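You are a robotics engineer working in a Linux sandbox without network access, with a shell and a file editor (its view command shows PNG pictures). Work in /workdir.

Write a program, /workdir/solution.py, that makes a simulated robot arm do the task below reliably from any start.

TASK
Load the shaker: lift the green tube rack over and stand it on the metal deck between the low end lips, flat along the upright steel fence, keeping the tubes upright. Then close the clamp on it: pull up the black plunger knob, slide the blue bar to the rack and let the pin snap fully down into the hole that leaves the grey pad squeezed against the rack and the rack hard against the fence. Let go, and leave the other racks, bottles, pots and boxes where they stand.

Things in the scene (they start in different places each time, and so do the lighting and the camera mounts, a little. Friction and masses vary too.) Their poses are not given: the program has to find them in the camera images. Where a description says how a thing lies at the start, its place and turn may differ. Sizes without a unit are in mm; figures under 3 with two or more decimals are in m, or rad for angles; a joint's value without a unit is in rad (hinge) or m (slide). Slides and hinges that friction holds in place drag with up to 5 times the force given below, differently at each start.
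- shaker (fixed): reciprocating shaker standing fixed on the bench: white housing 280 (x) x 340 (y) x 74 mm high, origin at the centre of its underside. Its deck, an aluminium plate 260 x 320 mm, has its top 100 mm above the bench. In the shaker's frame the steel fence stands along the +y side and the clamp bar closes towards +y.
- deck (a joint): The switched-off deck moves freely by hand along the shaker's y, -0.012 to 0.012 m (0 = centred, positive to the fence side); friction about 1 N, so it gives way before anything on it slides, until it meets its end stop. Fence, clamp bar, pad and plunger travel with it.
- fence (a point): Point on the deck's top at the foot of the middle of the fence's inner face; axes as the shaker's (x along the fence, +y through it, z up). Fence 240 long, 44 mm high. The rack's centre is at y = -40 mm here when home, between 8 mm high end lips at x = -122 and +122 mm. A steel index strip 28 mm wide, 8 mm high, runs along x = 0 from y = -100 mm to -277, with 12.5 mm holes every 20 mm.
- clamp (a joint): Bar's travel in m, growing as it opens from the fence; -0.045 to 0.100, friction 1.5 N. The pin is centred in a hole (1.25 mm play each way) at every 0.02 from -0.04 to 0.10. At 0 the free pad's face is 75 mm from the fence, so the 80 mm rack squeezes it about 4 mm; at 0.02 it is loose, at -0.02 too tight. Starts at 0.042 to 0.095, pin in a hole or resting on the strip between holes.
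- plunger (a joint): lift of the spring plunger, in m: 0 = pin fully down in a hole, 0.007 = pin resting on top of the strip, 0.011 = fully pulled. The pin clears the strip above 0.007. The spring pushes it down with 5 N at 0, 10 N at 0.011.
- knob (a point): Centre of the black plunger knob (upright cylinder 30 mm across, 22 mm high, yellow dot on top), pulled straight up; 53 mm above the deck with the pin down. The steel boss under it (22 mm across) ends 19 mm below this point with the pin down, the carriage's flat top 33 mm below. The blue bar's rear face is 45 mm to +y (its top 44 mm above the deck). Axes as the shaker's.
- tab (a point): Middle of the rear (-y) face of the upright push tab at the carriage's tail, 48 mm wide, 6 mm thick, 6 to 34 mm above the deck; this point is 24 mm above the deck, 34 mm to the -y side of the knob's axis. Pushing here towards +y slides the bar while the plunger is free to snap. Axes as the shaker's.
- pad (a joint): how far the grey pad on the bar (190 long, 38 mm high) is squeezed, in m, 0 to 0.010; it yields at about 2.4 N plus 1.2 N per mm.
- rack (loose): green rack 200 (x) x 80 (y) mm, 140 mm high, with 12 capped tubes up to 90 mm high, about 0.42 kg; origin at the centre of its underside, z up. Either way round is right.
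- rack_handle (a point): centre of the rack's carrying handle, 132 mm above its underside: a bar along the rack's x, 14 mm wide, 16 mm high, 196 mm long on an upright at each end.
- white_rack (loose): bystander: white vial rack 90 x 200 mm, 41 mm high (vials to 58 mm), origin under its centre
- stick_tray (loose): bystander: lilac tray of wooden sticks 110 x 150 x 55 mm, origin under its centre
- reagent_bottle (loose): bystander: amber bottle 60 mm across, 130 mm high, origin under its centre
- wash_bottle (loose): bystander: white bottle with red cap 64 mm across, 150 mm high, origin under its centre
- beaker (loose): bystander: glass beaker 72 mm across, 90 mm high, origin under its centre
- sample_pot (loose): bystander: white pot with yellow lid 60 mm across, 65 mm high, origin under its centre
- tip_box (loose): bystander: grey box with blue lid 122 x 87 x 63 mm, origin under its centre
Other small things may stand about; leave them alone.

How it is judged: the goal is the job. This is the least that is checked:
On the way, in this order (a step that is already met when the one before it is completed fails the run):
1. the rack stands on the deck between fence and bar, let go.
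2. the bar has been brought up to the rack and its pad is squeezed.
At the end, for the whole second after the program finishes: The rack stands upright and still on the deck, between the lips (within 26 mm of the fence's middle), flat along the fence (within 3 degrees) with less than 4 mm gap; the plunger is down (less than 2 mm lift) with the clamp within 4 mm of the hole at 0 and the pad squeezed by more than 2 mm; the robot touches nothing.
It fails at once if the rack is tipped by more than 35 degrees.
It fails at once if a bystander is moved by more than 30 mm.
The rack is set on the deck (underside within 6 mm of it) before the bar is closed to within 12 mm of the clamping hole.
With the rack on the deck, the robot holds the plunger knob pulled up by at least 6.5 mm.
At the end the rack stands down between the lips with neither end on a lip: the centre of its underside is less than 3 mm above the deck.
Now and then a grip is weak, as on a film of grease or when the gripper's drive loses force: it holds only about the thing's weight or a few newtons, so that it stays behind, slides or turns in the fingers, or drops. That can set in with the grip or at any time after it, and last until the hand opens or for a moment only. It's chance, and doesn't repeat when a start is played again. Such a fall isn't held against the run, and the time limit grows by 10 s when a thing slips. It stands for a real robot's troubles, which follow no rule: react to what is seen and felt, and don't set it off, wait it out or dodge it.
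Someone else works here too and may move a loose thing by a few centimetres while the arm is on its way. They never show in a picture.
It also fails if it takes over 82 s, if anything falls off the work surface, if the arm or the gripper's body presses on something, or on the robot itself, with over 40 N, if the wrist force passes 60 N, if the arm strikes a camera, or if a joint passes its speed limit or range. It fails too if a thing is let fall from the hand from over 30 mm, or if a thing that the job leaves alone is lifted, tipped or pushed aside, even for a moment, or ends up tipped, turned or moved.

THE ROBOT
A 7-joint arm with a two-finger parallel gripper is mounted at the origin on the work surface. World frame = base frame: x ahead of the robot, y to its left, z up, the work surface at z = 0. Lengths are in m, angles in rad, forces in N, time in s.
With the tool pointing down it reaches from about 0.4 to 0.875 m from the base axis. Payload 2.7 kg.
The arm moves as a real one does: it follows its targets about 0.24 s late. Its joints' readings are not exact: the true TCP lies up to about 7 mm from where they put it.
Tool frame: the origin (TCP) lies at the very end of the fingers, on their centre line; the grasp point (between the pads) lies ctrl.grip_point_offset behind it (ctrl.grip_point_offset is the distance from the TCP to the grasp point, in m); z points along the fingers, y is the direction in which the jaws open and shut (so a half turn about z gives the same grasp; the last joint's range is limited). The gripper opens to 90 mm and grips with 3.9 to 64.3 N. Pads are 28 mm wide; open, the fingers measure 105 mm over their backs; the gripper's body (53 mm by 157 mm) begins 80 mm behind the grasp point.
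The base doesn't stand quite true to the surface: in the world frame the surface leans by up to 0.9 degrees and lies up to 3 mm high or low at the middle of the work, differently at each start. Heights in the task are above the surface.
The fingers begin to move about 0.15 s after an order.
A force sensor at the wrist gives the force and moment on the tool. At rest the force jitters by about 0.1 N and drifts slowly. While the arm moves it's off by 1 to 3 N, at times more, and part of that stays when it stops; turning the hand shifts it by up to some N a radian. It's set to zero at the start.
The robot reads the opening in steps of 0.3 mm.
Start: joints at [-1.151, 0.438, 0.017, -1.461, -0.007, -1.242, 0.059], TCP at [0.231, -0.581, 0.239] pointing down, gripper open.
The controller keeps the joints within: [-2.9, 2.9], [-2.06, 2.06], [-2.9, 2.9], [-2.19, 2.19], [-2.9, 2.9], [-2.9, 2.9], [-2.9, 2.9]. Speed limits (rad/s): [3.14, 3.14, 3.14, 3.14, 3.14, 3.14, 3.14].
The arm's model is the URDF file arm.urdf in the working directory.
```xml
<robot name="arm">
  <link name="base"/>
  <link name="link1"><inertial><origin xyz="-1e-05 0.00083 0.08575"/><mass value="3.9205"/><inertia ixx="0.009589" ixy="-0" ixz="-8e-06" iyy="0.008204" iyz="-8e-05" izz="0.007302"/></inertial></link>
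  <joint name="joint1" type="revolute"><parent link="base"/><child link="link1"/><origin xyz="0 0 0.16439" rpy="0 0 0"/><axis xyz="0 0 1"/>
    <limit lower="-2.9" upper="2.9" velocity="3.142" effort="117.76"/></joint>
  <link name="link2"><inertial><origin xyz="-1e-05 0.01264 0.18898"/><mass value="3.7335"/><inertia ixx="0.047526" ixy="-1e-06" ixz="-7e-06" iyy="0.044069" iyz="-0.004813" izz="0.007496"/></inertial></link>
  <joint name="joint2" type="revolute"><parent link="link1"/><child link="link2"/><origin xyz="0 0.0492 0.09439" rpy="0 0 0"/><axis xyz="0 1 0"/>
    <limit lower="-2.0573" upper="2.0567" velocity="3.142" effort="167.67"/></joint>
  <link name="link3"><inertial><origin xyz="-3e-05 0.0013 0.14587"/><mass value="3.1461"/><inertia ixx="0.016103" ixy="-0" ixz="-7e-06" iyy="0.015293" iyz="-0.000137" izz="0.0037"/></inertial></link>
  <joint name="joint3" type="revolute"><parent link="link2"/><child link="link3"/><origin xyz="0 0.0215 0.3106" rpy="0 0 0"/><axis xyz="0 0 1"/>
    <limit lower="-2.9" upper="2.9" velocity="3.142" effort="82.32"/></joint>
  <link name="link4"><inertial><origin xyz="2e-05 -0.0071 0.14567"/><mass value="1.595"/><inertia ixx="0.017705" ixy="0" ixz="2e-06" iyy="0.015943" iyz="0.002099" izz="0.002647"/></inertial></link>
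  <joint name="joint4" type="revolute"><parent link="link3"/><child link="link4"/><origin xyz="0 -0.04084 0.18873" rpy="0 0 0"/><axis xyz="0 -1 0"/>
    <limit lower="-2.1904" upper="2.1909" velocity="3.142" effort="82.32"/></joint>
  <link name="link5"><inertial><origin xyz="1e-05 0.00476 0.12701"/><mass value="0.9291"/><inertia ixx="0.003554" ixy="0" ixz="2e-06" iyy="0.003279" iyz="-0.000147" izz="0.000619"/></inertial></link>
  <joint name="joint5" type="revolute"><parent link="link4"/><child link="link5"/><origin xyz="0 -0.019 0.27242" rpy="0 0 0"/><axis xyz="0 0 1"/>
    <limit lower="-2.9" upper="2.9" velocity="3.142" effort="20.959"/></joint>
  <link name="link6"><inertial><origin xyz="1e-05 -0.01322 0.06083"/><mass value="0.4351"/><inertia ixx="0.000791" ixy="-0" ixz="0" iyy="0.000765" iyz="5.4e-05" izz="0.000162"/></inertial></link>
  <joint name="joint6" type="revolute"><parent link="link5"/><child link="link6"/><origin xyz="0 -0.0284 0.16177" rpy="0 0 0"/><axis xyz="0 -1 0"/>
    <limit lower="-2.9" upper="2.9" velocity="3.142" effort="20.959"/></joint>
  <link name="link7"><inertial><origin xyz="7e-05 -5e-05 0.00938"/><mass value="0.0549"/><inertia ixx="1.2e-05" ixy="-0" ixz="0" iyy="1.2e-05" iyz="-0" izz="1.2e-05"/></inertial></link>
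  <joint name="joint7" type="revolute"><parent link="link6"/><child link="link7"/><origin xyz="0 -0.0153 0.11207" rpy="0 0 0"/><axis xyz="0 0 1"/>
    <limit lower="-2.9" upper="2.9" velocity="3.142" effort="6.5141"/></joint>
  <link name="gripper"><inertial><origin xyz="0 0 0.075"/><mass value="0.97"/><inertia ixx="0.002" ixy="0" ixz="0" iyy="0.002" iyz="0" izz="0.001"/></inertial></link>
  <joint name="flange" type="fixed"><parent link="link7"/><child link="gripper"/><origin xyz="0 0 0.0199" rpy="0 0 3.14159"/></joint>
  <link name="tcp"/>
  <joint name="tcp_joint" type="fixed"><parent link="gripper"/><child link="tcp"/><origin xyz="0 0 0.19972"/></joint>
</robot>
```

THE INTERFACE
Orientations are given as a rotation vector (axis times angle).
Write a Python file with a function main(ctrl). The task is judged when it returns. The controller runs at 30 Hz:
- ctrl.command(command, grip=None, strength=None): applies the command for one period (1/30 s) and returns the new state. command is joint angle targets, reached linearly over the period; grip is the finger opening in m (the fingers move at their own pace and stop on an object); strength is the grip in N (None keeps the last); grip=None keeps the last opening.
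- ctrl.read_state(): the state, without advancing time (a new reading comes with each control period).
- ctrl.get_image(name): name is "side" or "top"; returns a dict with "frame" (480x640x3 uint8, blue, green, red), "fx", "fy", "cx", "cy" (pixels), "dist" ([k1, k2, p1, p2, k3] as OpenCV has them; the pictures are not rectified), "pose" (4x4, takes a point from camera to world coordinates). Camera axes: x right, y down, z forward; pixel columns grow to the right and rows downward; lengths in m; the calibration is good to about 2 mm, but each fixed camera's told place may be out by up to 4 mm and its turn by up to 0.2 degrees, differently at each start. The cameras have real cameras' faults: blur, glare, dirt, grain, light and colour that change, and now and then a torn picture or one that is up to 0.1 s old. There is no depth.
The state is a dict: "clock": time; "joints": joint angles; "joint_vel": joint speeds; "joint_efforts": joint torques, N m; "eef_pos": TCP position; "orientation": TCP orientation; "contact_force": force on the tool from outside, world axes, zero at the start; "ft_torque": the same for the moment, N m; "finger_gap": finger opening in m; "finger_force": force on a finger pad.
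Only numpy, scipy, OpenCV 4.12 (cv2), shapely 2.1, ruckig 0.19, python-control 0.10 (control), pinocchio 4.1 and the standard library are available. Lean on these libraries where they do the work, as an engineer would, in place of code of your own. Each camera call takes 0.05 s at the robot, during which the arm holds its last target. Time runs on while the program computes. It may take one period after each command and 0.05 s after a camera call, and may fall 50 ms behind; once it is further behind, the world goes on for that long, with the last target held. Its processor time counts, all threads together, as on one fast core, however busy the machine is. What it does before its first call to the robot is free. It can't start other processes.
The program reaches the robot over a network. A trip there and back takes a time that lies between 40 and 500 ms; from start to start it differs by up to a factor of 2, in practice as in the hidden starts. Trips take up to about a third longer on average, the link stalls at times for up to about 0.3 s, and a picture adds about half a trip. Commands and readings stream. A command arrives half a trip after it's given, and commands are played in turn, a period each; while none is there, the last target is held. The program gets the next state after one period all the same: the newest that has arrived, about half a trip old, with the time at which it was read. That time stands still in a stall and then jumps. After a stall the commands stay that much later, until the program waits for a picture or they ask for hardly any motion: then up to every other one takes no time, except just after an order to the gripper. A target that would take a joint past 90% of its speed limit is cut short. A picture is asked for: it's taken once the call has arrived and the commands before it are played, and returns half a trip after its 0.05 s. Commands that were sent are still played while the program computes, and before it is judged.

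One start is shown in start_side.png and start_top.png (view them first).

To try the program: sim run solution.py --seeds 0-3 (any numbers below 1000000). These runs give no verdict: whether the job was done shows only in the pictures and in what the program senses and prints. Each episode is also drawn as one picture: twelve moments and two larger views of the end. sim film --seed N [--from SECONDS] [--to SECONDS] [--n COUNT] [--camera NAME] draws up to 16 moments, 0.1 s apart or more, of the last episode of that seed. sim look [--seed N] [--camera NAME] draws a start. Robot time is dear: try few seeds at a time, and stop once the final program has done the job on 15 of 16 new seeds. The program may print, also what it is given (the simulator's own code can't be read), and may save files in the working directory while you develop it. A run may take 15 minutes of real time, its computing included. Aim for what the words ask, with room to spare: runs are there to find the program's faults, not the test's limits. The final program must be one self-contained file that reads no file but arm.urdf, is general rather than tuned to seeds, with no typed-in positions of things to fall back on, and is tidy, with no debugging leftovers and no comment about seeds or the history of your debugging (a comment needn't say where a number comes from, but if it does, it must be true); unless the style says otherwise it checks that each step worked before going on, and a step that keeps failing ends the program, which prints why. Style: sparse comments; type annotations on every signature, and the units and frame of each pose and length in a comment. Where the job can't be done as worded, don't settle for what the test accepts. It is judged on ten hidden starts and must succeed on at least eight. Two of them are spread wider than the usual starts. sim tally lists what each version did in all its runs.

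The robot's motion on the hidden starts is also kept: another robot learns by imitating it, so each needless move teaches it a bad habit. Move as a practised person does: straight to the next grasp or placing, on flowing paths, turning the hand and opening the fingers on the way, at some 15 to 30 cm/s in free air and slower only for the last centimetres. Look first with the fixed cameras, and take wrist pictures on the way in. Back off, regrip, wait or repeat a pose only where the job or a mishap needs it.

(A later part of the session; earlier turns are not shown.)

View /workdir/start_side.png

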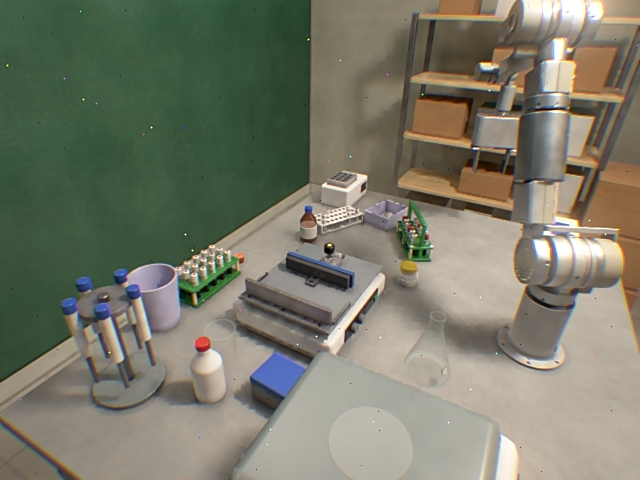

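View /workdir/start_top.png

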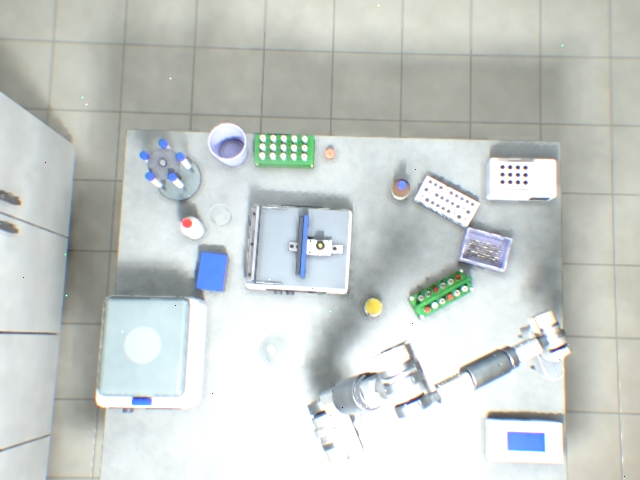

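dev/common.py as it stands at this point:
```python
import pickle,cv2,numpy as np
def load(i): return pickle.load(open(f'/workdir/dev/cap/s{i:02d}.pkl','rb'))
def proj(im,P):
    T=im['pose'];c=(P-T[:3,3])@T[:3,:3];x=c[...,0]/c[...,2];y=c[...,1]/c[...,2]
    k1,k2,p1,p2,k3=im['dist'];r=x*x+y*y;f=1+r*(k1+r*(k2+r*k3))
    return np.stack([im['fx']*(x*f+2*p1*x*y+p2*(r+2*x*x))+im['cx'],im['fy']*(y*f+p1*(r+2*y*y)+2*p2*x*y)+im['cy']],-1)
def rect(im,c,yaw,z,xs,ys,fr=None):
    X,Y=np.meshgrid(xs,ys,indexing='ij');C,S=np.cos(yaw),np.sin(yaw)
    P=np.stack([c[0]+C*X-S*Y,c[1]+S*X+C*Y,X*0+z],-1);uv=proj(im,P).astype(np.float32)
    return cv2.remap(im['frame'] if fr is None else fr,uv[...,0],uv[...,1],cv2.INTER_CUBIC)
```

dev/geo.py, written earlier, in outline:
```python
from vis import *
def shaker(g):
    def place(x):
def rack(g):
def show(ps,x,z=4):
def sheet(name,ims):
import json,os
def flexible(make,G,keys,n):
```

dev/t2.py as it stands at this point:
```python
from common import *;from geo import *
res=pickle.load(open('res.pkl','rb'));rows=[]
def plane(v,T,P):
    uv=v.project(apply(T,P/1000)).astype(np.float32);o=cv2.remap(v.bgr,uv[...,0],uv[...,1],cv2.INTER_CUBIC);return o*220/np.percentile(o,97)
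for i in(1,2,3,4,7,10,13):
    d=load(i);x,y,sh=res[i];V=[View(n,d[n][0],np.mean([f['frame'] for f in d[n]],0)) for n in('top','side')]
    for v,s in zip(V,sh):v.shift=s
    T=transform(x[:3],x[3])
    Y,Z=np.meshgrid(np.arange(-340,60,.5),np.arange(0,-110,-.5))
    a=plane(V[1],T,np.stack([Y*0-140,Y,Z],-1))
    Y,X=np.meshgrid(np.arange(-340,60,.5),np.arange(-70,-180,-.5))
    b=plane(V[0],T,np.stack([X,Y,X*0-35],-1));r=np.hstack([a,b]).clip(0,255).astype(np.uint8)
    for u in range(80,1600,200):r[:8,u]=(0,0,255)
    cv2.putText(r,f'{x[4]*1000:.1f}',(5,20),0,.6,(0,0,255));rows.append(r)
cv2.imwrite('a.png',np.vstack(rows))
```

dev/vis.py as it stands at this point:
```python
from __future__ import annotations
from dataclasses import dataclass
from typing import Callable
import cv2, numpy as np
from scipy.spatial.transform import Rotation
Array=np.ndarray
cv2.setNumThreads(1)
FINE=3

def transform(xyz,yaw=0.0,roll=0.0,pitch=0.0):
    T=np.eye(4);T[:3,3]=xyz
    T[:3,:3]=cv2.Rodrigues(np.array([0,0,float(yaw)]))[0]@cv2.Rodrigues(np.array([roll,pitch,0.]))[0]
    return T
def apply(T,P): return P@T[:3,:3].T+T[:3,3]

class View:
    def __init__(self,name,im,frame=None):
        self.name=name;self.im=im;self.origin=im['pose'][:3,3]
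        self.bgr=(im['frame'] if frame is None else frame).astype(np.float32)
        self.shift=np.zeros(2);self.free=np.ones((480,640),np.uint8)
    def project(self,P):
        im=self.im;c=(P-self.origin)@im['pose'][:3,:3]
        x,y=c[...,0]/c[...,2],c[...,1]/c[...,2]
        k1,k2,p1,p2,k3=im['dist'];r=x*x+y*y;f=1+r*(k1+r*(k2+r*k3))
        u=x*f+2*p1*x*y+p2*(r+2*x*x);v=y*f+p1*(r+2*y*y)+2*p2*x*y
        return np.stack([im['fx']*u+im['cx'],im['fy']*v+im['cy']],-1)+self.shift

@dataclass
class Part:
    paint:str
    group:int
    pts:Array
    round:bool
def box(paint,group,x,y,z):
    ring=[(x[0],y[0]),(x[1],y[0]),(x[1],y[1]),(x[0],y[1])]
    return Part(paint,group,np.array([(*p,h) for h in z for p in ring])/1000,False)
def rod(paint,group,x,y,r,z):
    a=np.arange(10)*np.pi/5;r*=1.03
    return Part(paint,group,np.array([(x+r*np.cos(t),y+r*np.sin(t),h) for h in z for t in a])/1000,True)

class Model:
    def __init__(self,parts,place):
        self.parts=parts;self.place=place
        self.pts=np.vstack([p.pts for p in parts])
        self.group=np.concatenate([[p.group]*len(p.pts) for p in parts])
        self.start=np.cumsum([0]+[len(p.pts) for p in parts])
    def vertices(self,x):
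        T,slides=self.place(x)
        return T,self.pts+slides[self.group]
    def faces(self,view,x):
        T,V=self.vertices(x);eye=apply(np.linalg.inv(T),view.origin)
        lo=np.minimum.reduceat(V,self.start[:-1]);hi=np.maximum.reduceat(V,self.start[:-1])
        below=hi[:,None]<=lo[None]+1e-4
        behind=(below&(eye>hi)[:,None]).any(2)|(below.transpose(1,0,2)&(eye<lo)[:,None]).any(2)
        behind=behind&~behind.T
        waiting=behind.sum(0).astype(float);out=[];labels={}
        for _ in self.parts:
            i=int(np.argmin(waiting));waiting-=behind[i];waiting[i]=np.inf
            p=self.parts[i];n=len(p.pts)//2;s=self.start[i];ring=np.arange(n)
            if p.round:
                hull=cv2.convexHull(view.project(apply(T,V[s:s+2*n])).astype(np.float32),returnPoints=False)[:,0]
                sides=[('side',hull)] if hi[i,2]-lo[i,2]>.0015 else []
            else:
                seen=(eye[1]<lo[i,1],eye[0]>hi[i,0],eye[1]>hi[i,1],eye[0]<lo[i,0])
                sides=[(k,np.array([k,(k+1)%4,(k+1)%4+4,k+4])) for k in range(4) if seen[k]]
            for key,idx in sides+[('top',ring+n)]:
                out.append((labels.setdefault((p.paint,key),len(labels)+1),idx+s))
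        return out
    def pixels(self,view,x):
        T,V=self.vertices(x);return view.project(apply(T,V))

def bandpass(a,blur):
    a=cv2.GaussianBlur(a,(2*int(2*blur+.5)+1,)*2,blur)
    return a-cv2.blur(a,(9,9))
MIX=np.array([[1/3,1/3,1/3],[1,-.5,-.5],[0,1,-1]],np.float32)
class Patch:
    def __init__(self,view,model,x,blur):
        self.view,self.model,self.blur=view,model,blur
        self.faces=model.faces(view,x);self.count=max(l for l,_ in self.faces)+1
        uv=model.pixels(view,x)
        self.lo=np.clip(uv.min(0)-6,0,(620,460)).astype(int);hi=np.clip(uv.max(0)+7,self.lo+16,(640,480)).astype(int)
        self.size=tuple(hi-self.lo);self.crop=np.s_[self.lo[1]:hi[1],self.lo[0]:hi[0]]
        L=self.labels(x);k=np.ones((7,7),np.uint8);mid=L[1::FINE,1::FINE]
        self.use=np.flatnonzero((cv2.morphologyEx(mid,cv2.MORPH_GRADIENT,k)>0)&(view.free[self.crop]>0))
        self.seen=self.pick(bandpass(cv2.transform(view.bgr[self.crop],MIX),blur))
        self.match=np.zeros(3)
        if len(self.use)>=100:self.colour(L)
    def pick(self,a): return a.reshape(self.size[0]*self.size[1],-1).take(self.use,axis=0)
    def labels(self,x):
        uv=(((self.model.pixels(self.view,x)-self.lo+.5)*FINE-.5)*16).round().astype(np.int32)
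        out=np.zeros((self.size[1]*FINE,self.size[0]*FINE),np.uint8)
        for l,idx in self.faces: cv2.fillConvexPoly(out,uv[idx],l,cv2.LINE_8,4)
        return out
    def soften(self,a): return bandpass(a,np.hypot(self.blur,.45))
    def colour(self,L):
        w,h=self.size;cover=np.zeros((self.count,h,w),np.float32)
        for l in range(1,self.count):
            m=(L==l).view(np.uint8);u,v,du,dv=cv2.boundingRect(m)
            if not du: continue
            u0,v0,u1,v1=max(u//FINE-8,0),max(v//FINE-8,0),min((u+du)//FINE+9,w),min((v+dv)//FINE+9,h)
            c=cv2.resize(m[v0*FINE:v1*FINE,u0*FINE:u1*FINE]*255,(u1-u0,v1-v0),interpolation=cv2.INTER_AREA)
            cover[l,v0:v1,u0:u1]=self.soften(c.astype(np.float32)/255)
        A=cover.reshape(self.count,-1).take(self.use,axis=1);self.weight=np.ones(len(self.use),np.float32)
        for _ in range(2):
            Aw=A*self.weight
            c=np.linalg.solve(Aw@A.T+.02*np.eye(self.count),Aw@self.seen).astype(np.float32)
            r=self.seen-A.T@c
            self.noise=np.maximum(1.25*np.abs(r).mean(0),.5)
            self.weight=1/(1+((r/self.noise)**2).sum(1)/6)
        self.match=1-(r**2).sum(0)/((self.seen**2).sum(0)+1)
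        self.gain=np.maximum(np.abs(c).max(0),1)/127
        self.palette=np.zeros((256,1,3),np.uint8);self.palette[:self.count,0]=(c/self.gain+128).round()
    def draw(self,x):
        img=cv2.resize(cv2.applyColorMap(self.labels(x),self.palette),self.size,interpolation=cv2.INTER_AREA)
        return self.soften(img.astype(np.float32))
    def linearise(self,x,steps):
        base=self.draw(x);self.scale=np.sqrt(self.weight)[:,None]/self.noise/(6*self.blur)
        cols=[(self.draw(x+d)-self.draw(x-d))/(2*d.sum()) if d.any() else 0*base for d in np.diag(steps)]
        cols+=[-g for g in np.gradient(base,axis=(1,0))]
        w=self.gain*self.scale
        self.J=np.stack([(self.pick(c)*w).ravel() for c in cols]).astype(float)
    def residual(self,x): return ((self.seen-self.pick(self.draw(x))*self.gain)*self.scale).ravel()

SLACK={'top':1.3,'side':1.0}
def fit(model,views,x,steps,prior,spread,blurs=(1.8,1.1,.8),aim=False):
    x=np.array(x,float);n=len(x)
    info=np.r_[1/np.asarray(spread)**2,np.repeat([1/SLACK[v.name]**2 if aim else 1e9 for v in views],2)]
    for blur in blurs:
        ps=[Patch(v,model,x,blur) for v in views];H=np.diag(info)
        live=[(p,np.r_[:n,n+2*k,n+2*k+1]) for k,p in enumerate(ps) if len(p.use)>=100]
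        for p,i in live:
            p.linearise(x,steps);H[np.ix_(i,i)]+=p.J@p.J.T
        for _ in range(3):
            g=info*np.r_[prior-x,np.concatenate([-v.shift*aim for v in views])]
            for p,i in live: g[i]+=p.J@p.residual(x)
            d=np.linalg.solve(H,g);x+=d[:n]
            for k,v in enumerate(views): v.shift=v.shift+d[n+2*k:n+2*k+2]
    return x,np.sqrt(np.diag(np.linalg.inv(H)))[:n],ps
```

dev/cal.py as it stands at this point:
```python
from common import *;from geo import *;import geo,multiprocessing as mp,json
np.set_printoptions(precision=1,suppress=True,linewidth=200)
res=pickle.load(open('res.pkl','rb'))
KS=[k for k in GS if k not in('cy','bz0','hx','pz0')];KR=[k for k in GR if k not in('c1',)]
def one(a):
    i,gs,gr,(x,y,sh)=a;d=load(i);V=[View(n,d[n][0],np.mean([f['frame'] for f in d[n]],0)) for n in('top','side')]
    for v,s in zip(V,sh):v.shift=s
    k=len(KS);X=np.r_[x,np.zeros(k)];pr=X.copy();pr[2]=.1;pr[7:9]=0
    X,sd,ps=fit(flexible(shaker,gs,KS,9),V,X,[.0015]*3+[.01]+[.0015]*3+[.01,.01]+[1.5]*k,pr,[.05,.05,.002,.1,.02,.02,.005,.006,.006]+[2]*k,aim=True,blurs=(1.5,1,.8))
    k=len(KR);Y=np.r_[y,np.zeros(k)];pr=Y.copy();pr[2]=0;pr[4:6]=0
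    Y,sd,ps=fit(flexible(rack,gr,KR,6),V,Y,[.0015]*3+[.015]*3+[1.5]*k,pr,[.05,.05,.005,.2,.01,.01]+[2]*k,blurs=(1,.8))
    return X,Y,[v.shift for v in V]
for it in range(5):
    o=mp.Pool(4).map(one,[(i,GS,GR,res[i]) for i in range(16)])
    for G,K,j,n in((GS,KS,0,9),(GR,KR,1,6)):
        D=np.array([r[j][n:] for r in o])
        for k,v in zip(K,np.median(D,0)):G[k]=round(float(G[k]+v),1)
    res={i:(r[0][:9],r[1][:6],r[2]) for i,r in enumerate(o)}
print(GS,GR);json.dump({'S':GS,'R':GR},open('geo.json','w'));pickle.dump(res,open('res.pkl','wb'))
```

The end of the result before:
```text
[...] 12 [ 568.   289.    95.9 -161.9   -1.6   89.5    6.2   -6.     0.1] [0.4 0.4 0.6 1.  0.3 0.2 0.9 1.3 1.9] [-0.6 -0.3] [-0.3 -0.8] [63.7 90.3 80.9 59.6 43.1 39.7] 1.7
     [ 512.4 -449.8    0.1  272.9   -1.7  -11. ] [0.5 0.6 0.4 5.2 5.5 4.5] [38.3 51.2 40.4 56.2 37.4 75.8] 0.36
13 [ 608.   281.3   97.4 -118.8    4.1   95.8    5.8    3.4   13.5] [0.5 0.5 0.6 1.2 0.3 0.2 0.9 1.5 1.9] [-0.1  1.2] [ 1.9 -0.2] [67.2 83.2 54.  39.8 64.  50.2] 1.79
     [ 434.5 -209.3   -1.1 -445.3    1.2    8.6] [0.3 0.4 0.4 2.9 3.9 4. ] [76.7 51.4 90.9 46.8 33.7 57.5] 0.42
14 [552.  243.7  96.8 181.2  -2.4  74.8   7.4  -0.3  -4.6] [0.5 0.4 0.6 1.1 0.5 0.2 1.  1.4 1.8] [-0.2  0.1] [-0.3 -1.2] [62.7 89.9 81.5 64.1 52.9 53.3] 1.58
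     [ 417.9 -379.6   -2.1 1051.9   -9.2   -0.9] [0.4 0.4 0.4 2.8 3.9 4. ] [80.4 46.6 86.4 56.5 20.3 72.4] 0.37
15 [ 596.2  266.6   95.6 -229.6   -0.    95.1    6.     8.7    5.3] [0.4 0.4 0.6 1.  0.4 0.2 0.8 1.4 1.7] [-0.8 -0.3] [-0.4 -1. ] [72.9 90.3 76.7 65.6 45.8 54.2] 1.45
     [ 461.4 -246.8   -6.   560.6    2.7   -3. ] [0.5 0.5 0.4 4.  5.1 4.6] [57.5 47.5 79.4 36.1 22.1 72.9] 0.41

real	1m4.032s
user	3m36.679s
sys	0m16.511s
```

```bash
cd /workdir/dev; cat > t3.py <<'E'
from common import *;from geo import *;import time,multiprocessing as mp
np.set_printoptions(precision=1,suppress=True,linewidth=200)
res=pickle.load(open('res.pkl','rb'));S=shaker(GS);R=rack(GR)
def one(a):
    i,st,bl=a;rng=np.random.default_rng(i);d=load(i);x0,y0,sh=res[i];o=[]
    for k in range(3):
        V=[View(n,d[n][k]) for n in('top','side')];e=rng.uniform(-1,1,9)*[.004,.004,0,.02,0,.003,0,0,0];x=x0+e;x[[2,4,6,7,8]]=.1,0,.003,0,0
        t=time.process_time()
        x,sd,ps=fit(S,V,x,[st]*3+[st*7]+[st]*3+[st*7]*2,x,[.05,.05,.002,.1,.02,.02,.005,.006,.006],aim=True,blurs=bl)
        o.append(np.r_[(x-x0)*1000,time.process_time()-t])
    return o
for i in range(16):print(i,res[i][0]*1000,res[i][1]*1000)
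for st,bl in((.0015,(1.8,1.1,.8)),(.003,(1.8,1.1,.8)),(.003,(2.5,1.8,1.2,1)),(.003,(1.8,1.2,1,1,1,1))):
    o=np.array(mp.Pool(4).map(one,[(i,st,bl) for i in range(16)])).reshape(-1,10);print(st,bl,'\n',np.sqrt((o**2).mean(0)),'\n',abs(o).max(0))
E
export OPENBLAS_NUM_THREADS=1; python t3.py; python t2.py
```

View /workdir/dev/a.png

```text
0 [531.2 290.5  95.9 223.   -1.9  50.3   6.3 -14.4  14.1] [  544.3  -283.5     1.2 -1470.4    -3.5     5.8]
1 [586.4 284.   97.2  31.1   1.8  55.6   6.2  -2.6   3.4] [ 585.6 -192.5   -1.6  -83.1    5.1    6.5]
2 [527.  232.7  97.9  41.5  -0.2  45.9   4.3   5.4  -1.5] [  476.9  -278.8    -3.4 -1298.2     9.9    -0.8]
3 [ 582.   241.4  101.8 -204.5   -2.1   88.6    3.7    0.4    2.6] [ 547.2 -325.2   -2.  -224.1    2.7   -6. ]
4 [ 591.   254.6  101.  -107.4   -2.    97.2    5.4    4.3    5. ] [  506.3  -386.6    -1.4 -1510.      8.6     8.9]
5 [ 612.1  251.3   97.2 -213.    -0.8   70.7    5.6   -4.3   11.9] [ 552.7 -400.3   -2.4 -551.6    7.4    6.3]
6 [576.7 240.2  98.3 -60.4   1.8  50.9   7.3   4.2   4.8] [  429.3  -216.     -0.3 -1162.3    -2.1     3.2]
7 [ 583.5  274.6   99.3 -135.7   -1.8   65.1    6.5   -4.5   -1.4] [ 462.  -190.4   -1.7 1284.5   -4.5  -17.6]
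8 [533.4 268.4  99.4 143.3  -3.8  71.2   7.5  -2.7   9.1] [ 569.4 -206.2   -1.7  862.2    6.2    1.6]
9 [574.9 202.7  99.  135.6  -1.2  43.2   0.   -4.7  12.9] [ 574.4 -367.9   -3.4 -180.7    2.9    8.6]
10 [ 612.6  231.5  100.2 -178.7   -1.1   96.2    5.8   -0.4   16.3] [ 441.8 -425.5    0.  -145.7   12.5    8.7]
11 [ 561.   252.5  100.9 -230.5    1.4   72.2    3.2   -1.3    1. ] [ 407.6 -275.8    0.  -955.9   -5.6    7.5]
12 [ 568.   289.    95.9 -161.9   -1.6   89.5    6.2   -6.     0.1] [ 512.4 -449.8    0.1  272.9   -1.7  -11. ]
13 [ 608.   281.3   97.4 -118.8    4.1   95.8    5.8    3.4   13.5] [ 434.5 -209.3   -1.1 -445.3    1.2    8.6]
14 [552.  243.7  96.8 181.2  -2.4  74.8   7.4  -0.3  -4.6] [ 417.9 -379.6   -2.1 1051.9   -9.2   -0.9]
15 [ 596.2  266.6   95.6 -229.6   -0.    95.1    6.     8.7    5.3] [ 461.4 -246.8   -6.   560.6    2.7   -3. ]
0.0015 (1.8, 1.1, 0.8) 
 [3.2 3.3 1.9 2.1 1.6 2.  2.  3.8 4.7 0.7] 
 [ 7.7  9.4  5.4  5.   5.9  4.2  6.9 11.9 12.5  0.8]
0.003 (1.8, 1.1, 0.8) 
 [3.  3.3 2.  2.  1.8 1.9 2.  4.6 4.1 0.6] 
 [ 6.9 10.   5.4  3.9  7.1  4.4  6.8 13.7 11.9  0.7]
0.003 (2.5, 1.8, 1.2, 1) 
 [2.9 3.2 2.2 1.6 2.4 2.1 1.8 3.8 3.9 0.9] 
 [ 7.6  7.6  5.3  3.5  7.6  5.   7.  11.9 12.3  1.1]
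0.003 (1.8, 1.2, 1, 1, 1, 1) 
 [3.  2.9 2.3 1.6 2.6 1.9 1.9 5.3 3.7 1.4] 
 [ 6.6  7.5  5.6  4.   8.1  4.4  8.6 16.6 10.2  1.6]
```

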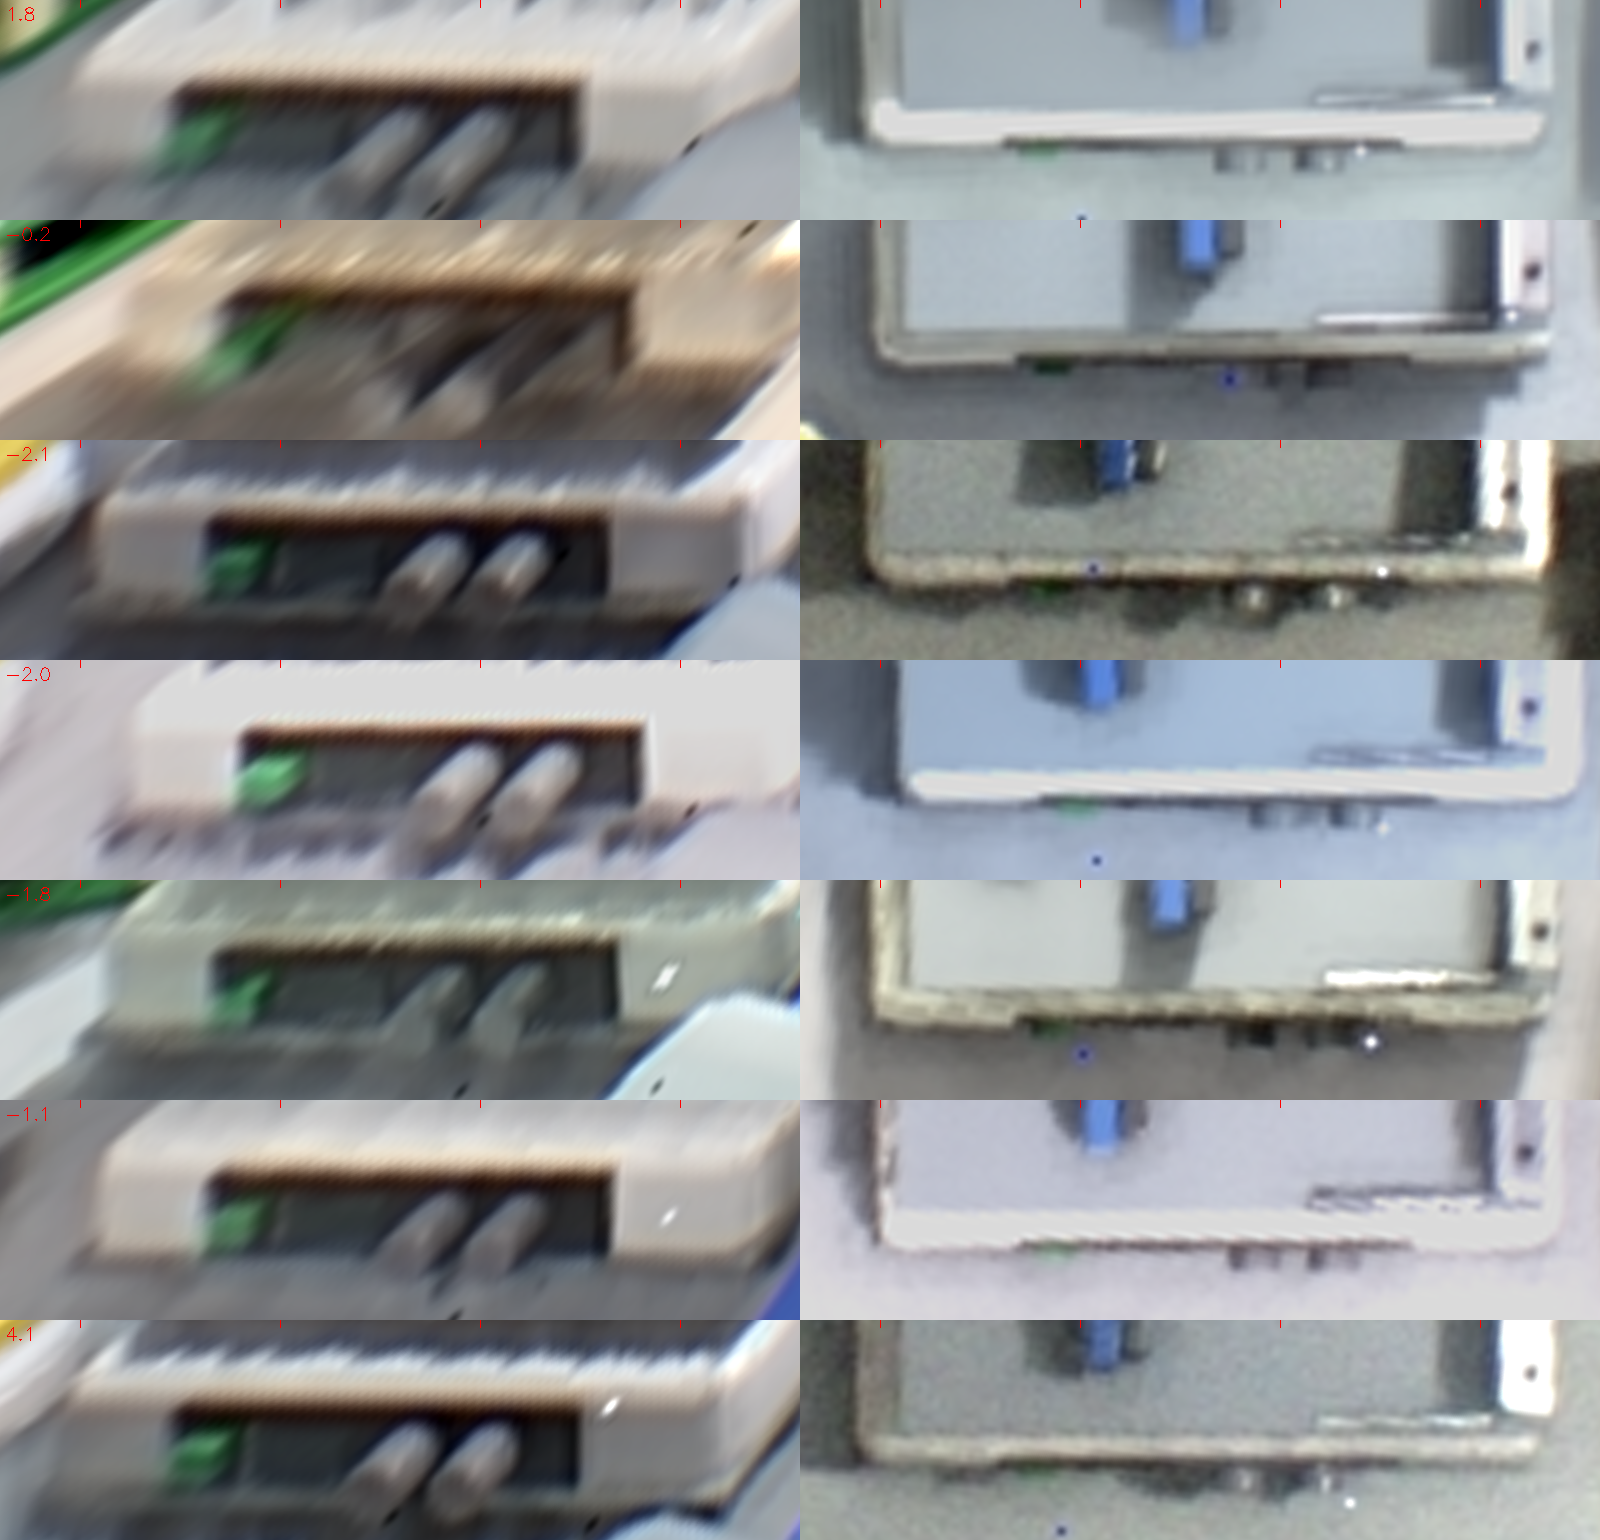

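```bash
cd /workdir/dev; python - <<'E'
s=open('vis.py').read()
s=s[:s.index('def bandpass')]+'''def bandpass(a,blur):
    a=cv2.GaussianBlur(a,(2*int(2*blur+.5)+1,)*2,blur)
    return a-cv2.blur(a,(9,9))
MIX=np.array([[1/3,1/3,1/3],[1,-.5,-.5],[0,1,-1]],np.float32)
RIDGE=[.2]
class Patch:
    def __init__(self,view,model,x,blur):
        self.view,self.model,self.blur,self.x=view,model,blur,x.copy()
        self.faces=model.faces(view,x);paint=np.array([0]+[l for l,_ in self.faces],np.uint8);count=paint.max()+1
        uv=model.pixels(view,x)
        self.lo=np.clip(uv.min(0)-6,0,(620,460)).astype(int);hi=np.clip(uv.max(0)+7,self.lo+16,(640,480)).astype(int)
        w,h=self.size=tuple(hi-self.lo);self.crop=np.s_[self.lo[1]:hi[1],self.lo[0]:hi[0]]
        self.uv=uv-self.lo;fine=(((self.uv+.5)*FINE-.5)*16).round().astype(np.int32)
        F=np.zeros((h*FINE,w*FINE),np.uint8)
        for k,(_,idx) in enumerate(self.faces): cv2.fillConvexPoly(F,fine[idx],k+1,cv2.LINE_8,4)
        self.F=F;L=cv2.LUT(F,np.resize(paint,256))
        self.use=np.flatnonzero((cv2.morphologyEx(L[1::FINE,1::FINE],cv2.MORPH_GRADIENT,np.ones((7,7),np.uint8))>0)&(view.free[self.crop]>0))
        self.match=np.zeros(3)
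        if len(self.use)<100:return
        seen=self.pick(bandpass(cv2.transform(view.bgr[self.crop],MIX),blur))
        self.cover=np.zeros((count,h,w),np.float32);soft=np.zeros_like(self.cover)
        for l in range(1,count):
            m=(L==l).view(np.uint8);u,v,du,dv=cv2.boundingRect(m)
            if not du: continue
            u0,v0,u1,v1=max(u//FINE-8,0),max(v//FINE-8,0),min((u+du)//FINE+9,w),min((v+dv)//FINE+9,h)
            c=cv2.resize(m[v0*FINE:v1*FINE,u0*FINE:u1*FINE].astype(np.float32),(u1-u0,v1-v0),interpolation=cv2.INTER_AREA)
            self.cover[l,v0:v1,u0:u1]=c;soft[l,v0:v1,u0:u1]=bandpass(c,np.hypot(blur,.45))
        A=self.A=soft.reshape(count,-1).take(self.use,axis=1);self.weight=np.ones(len(self.use),np.float32)
        for _ in range(3):
            Aw=A*self.weight
            self.solver=np.linalg.inv(Aw@A.T+RIDGE[0]/blur**2*np.eye(count)).astype(np.float32)
            self.colours=self.solver@(Aw@seen)
            self.error=seen-A.T@self.colours
            self.noise=np.maximum(1.25*np.abs(self.error).mean(0),.5)
            last=self.weight;self.weight=1/(1+((self.error/self.noise)**2).sum(1)/6)
        self.weight=last
        self.match=1-(self.error**2).sum(0)/((seen**2).sum(0)+1)
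    def pick(self,a): return a.reshape(self.size[0]*self.size[1],-1).take(self.use,axis=0)
    def labels(self,x): return self.F
    def equations(self):
        w,h=self.size;n=len(self.x)
        moves=np.stack([(self.model.pixels(self.view,self.x+d)-self.lo-self.uv)/1e-5 for d in 1e-5*np.eye(n)],-1)
        idx=np.array([np.resize(i,12) for _,i in self.faces])
        at=self.uv[idx];mid=at.mean(1);B=np.dstack([at-mid[:,None],np.ones(idx.shape)]);Bt=B.transpose(0,2,1)
        flow=np.linalg.solve(Bt@B+np.diag([2,2,0]),Bt@moves[idx].reshape(*idx.shape,-1)).astype(np.float32)
        front=cv2.dilate(self.F,np.ones((3*FINE,3*FINE),np.uint8))[1::FINE,1::FINE].ravel()
        img=np.tensordot(self.cover,self.colours,(0,0))/self.noise
        gu,gv=(g.reshape(-1,3) for g in np.gradient(img,axis=(1,0)))
        e=np.flatnonzero((np.abs(gu).sum(1)+np.abs(gv).sum(1)>1e-3)&(front>0));f=front[e]-1
        m=flow[f,0]*(e%w-mid[f,0])[:,None]+flow[f,1]*(e//w-mid[f,1])[:,None]+flow[f,2]
        J=np.zeros((w*h,3,n+2),np.float32)
        J[e,:,:n]=gu[e,:,None]*m[:,None,:n]+gv[e,:,None]*m[:,None,n:]
        J[e,:,n],J[e,:,n+1]=gu[e],gv[e]
        J=-self.pick(bandpass(J.reshape(h,w,-1),self.blur))
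        J-=self.A.T@(self.solver@(self.A@(J*self.weight[:,None])))
        scale=np.sqrt(self.weight)[:,None]/(6*self.blur)
        J=(J*scale).reshape(-1,n+2).astype(float)
        return J.T@J,J.T@(self.error/self.noise*scale).ravel()

SLACK={'top':1.3,'side':1.0}
def fit(model,views,x,steps,prior,spread,blurs=(1.8,1.8,1.3,1.3,.9,.9),aim=False):
    x=np.array(x,float);n=len(x)
    info=np.r_[1/np.asarray(spread)**2,np.repeat([1/SLACK[v.name]**2 if aim else 1e9 for v in views],2)]
    for blur in blurs:
        ps=[Patch(v,model,x,blur) for v in views];H=np.diag(info)
        g=info*np.r_[prior-x,np.concatenate([-v.shift*aim for v in views])]
        for k,p in enumerate(ps):
            if len(p.use)>=100:
                i=np.r_[:n,n+2*k,n+2*k+1];a,b=p.equations();H[np.ix_(i,i)]+=a;g[i]+=b
        d=np.linalg.solve(H,g);x+=d[:n]
        for k,v in enumerate(views): v.shift=v.shift+d[n+2*k:n+2*k+2]
    return x,np.sqrt(np.diag(np.linalg.inv(H)))[:n],ps
'''
open('vis.py','w').write(s)
E
rm geo.json; sed -i 's/blurs=(1.5,1,.8)/blurs=(1.8,1.5,1.2,1,.8,.8)/; s/blurs=(1,.8)/blurs=(1.2,1,.8)/;s/range(5)/range(4)/' cal.py
sed -i "s/^for st,bl in.*/for st,bl in((0,(1.8,1.8,1.3,1.3,.9,.9)),(0,(2.5,2,1.6,1.3,1.1,.9,.9,.9)),(0,(1.8,1.8,1.3,1.3)+(.9,)*10)):/" t3.py
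export OPENBLAS_NUM_THREADS=1; time python cal.py; python t3.py
```

```text
{'fy': 135.0, 'hx': 140, 'hy': 169.3, 'hz': -23.2, 'hb': -86.1, 'pz': -37.1, 'pb': -78.6, 'pl': 99.7, 'sw': -81.5, 'sz': -58.5, 'd1': 19.2, 'd2': 58.4, 'dz': -55.8, 'dx': 154.2, 'dy0': -292.5, 'dy1': 27.1, 'dt': 12.6, 'ft': 7.1, 'fl': 24.6, 'flz': 1.9, 'by': 15.5, 'bx': 99.7, 'l0': 121.4, 'l1': 127.8, 'ly0': -87.3, 'ly1': -3.5, 'p1': -85.6, 'pz0': 3, 'pz1': 41.3, 'b0': -89.9, 'barx': 99.1, 'bz0': 4, 'cy': -105, 'dot': 8.1} {'bz': 11.0, 't0': 48.4, 't1': 55.5, 'px': 94.1, 'py': 34.0, 'pr': 5.2, 'pt': 57.4, 'pitch': 28.0, 'row': 20.8, 'tr': 8.4, 'cr': 9.9, 'c0': 72.6, 'c1': 90, 'ux': 86.2, 'uy': 5.9, 'dot': 0.9}
0 [530.8 280.4  98.4 222.8   0.5  47.1   7.3  -1.2  15.1] [  545.3  -292.3    -0.7 -1467.3   -10.4     5.3]
1 [582.5 282.3  97.6  32.6   8.4  56.7   7.2  -1.8   4.1] [ 583.6 -196.6   -0.7  -84.2    1.5    6. ]
2 [530.9 235.3  97.4  39.3   2.8  48.5   7.   -3.4  -6.1] [  478.8  -276.5    -2.3 -1293.8     7.1     7.1]
3 [ 581.6  231.3   98.  -205.8   -5.8   83.     8.     4.7   -0. ] [ 545.6 -330.    -2.9 -228.1    3.1   -5.2]
4 [ 592.7  253.1   99.3 -107.6  -14.9   96.9    6.6   12.9    5.9] [  508.1  -391.2    -6.7 -1511.8    10.6     3.2]
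5 [ 618.5  258.4   97.3 -212.5    6.5   74.     7.    -8.9   15.2] [ 556.3 -397.9   -0.6 -553.9   -6.     5.4]
6 [577.5 243.8  98.8 -61.1   1.3  51.4   8.1  -5.8  12.2] [  431.1  -213.5     0.7 -1159.9   -10.7    -0.1]
7 [ 590.6  279.    99.2 -136.5    2.5   68.7    7.2   -3.2   -3.9] [ 467.8 -190.5   -4.3 1284.3   -5.7  -10.3]
8 [531.9 267.5  98.  142.2 -13.6  71.2   8.7  -7.4  10.8] [ 569.8 -209.3   -0.2  857.5   -3.5    1.5]
9 [572.2 210.1  97.3 137.5   7.1  45.4   6.8  -2.6  11. ] [ 571.2 -362.5    4.2 -182.2   -4.5    6.3]
10 [ 613.   228.6   98.4 -178.1   -3.3   95.1    7.4    6.    16.3] [ 442.3 -432.1   -2.  -145.6   -1.4   10.6]
11 [ 571.1  252.5   96.6 -232.6    4.    73.7    8.    -1.1   -4.6] [ 410.1 -278.6   -1.9 -938.     2.8   -1.8]
12 [ 568.4  287.1   99.  -162.2   -1.3   87.2    9.2   -1.9   -3.7] [ 512.3 -453.1    3.9  254.    -3.3  -11.8]
13 [ 602.9  279.3   98.  -118.3    7.6   96.3    7.4   -7.2   11.9] [ 430.5 -211.3    1.2 -445.3   -6.8    7.3]
14 [557.3 242.8  97.6 179.6  -2.5  75.9   7.  -10.8  -3.6] [ 423.1 -381.8    1.2 1054.1   -9.7    0.7]
15 [ 600.2  266.4   98.5 -229.6   -7.5   94.1    7.     8.7    2.3] [ 466.5 -249.1   -6.7  559.8   -5.8   -0.5]
0 (1.8, 1.8, 1.3, 1.3, 0.9, 0.9) 
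 [1.3 3.2 0.8 1.2 4.6 3.5 2.8 5.1 2.2 0.9] 
 [ 4.1  9.6  2.5  3.9 13.2 11.1 12.  13.   5.8  1.1]
0 (2.5, 2, 1.6, 1.3, 1.1, 0.9, 0.9, 0.9) 
 [1.2 3.3 0.8 1.2 4.3 3.6 2.5 5.5 1.8 1.2] 
 [ 3.6 10.   2.5  3.3 11.6 12.4 12.4 13.1  5.3  1.5]
0 (1.8, 1.8, 1.3, 1.3, 0.9, 0.9, 0.9, 0.9, 0.9, 0.9, 0.9, 0.9, 0.9, 0.9) 
 [1.2 3.2 0.9 1.1 4.7 4.3 3.1 5.4 1.8 2. ] 
 [ 2.8 10.3  2.7  3.2 11.7 14.9 15.  14.5  4.7  2.3]

real	0m43.797s
user	2m22.681s
sys	0m20.815s
```

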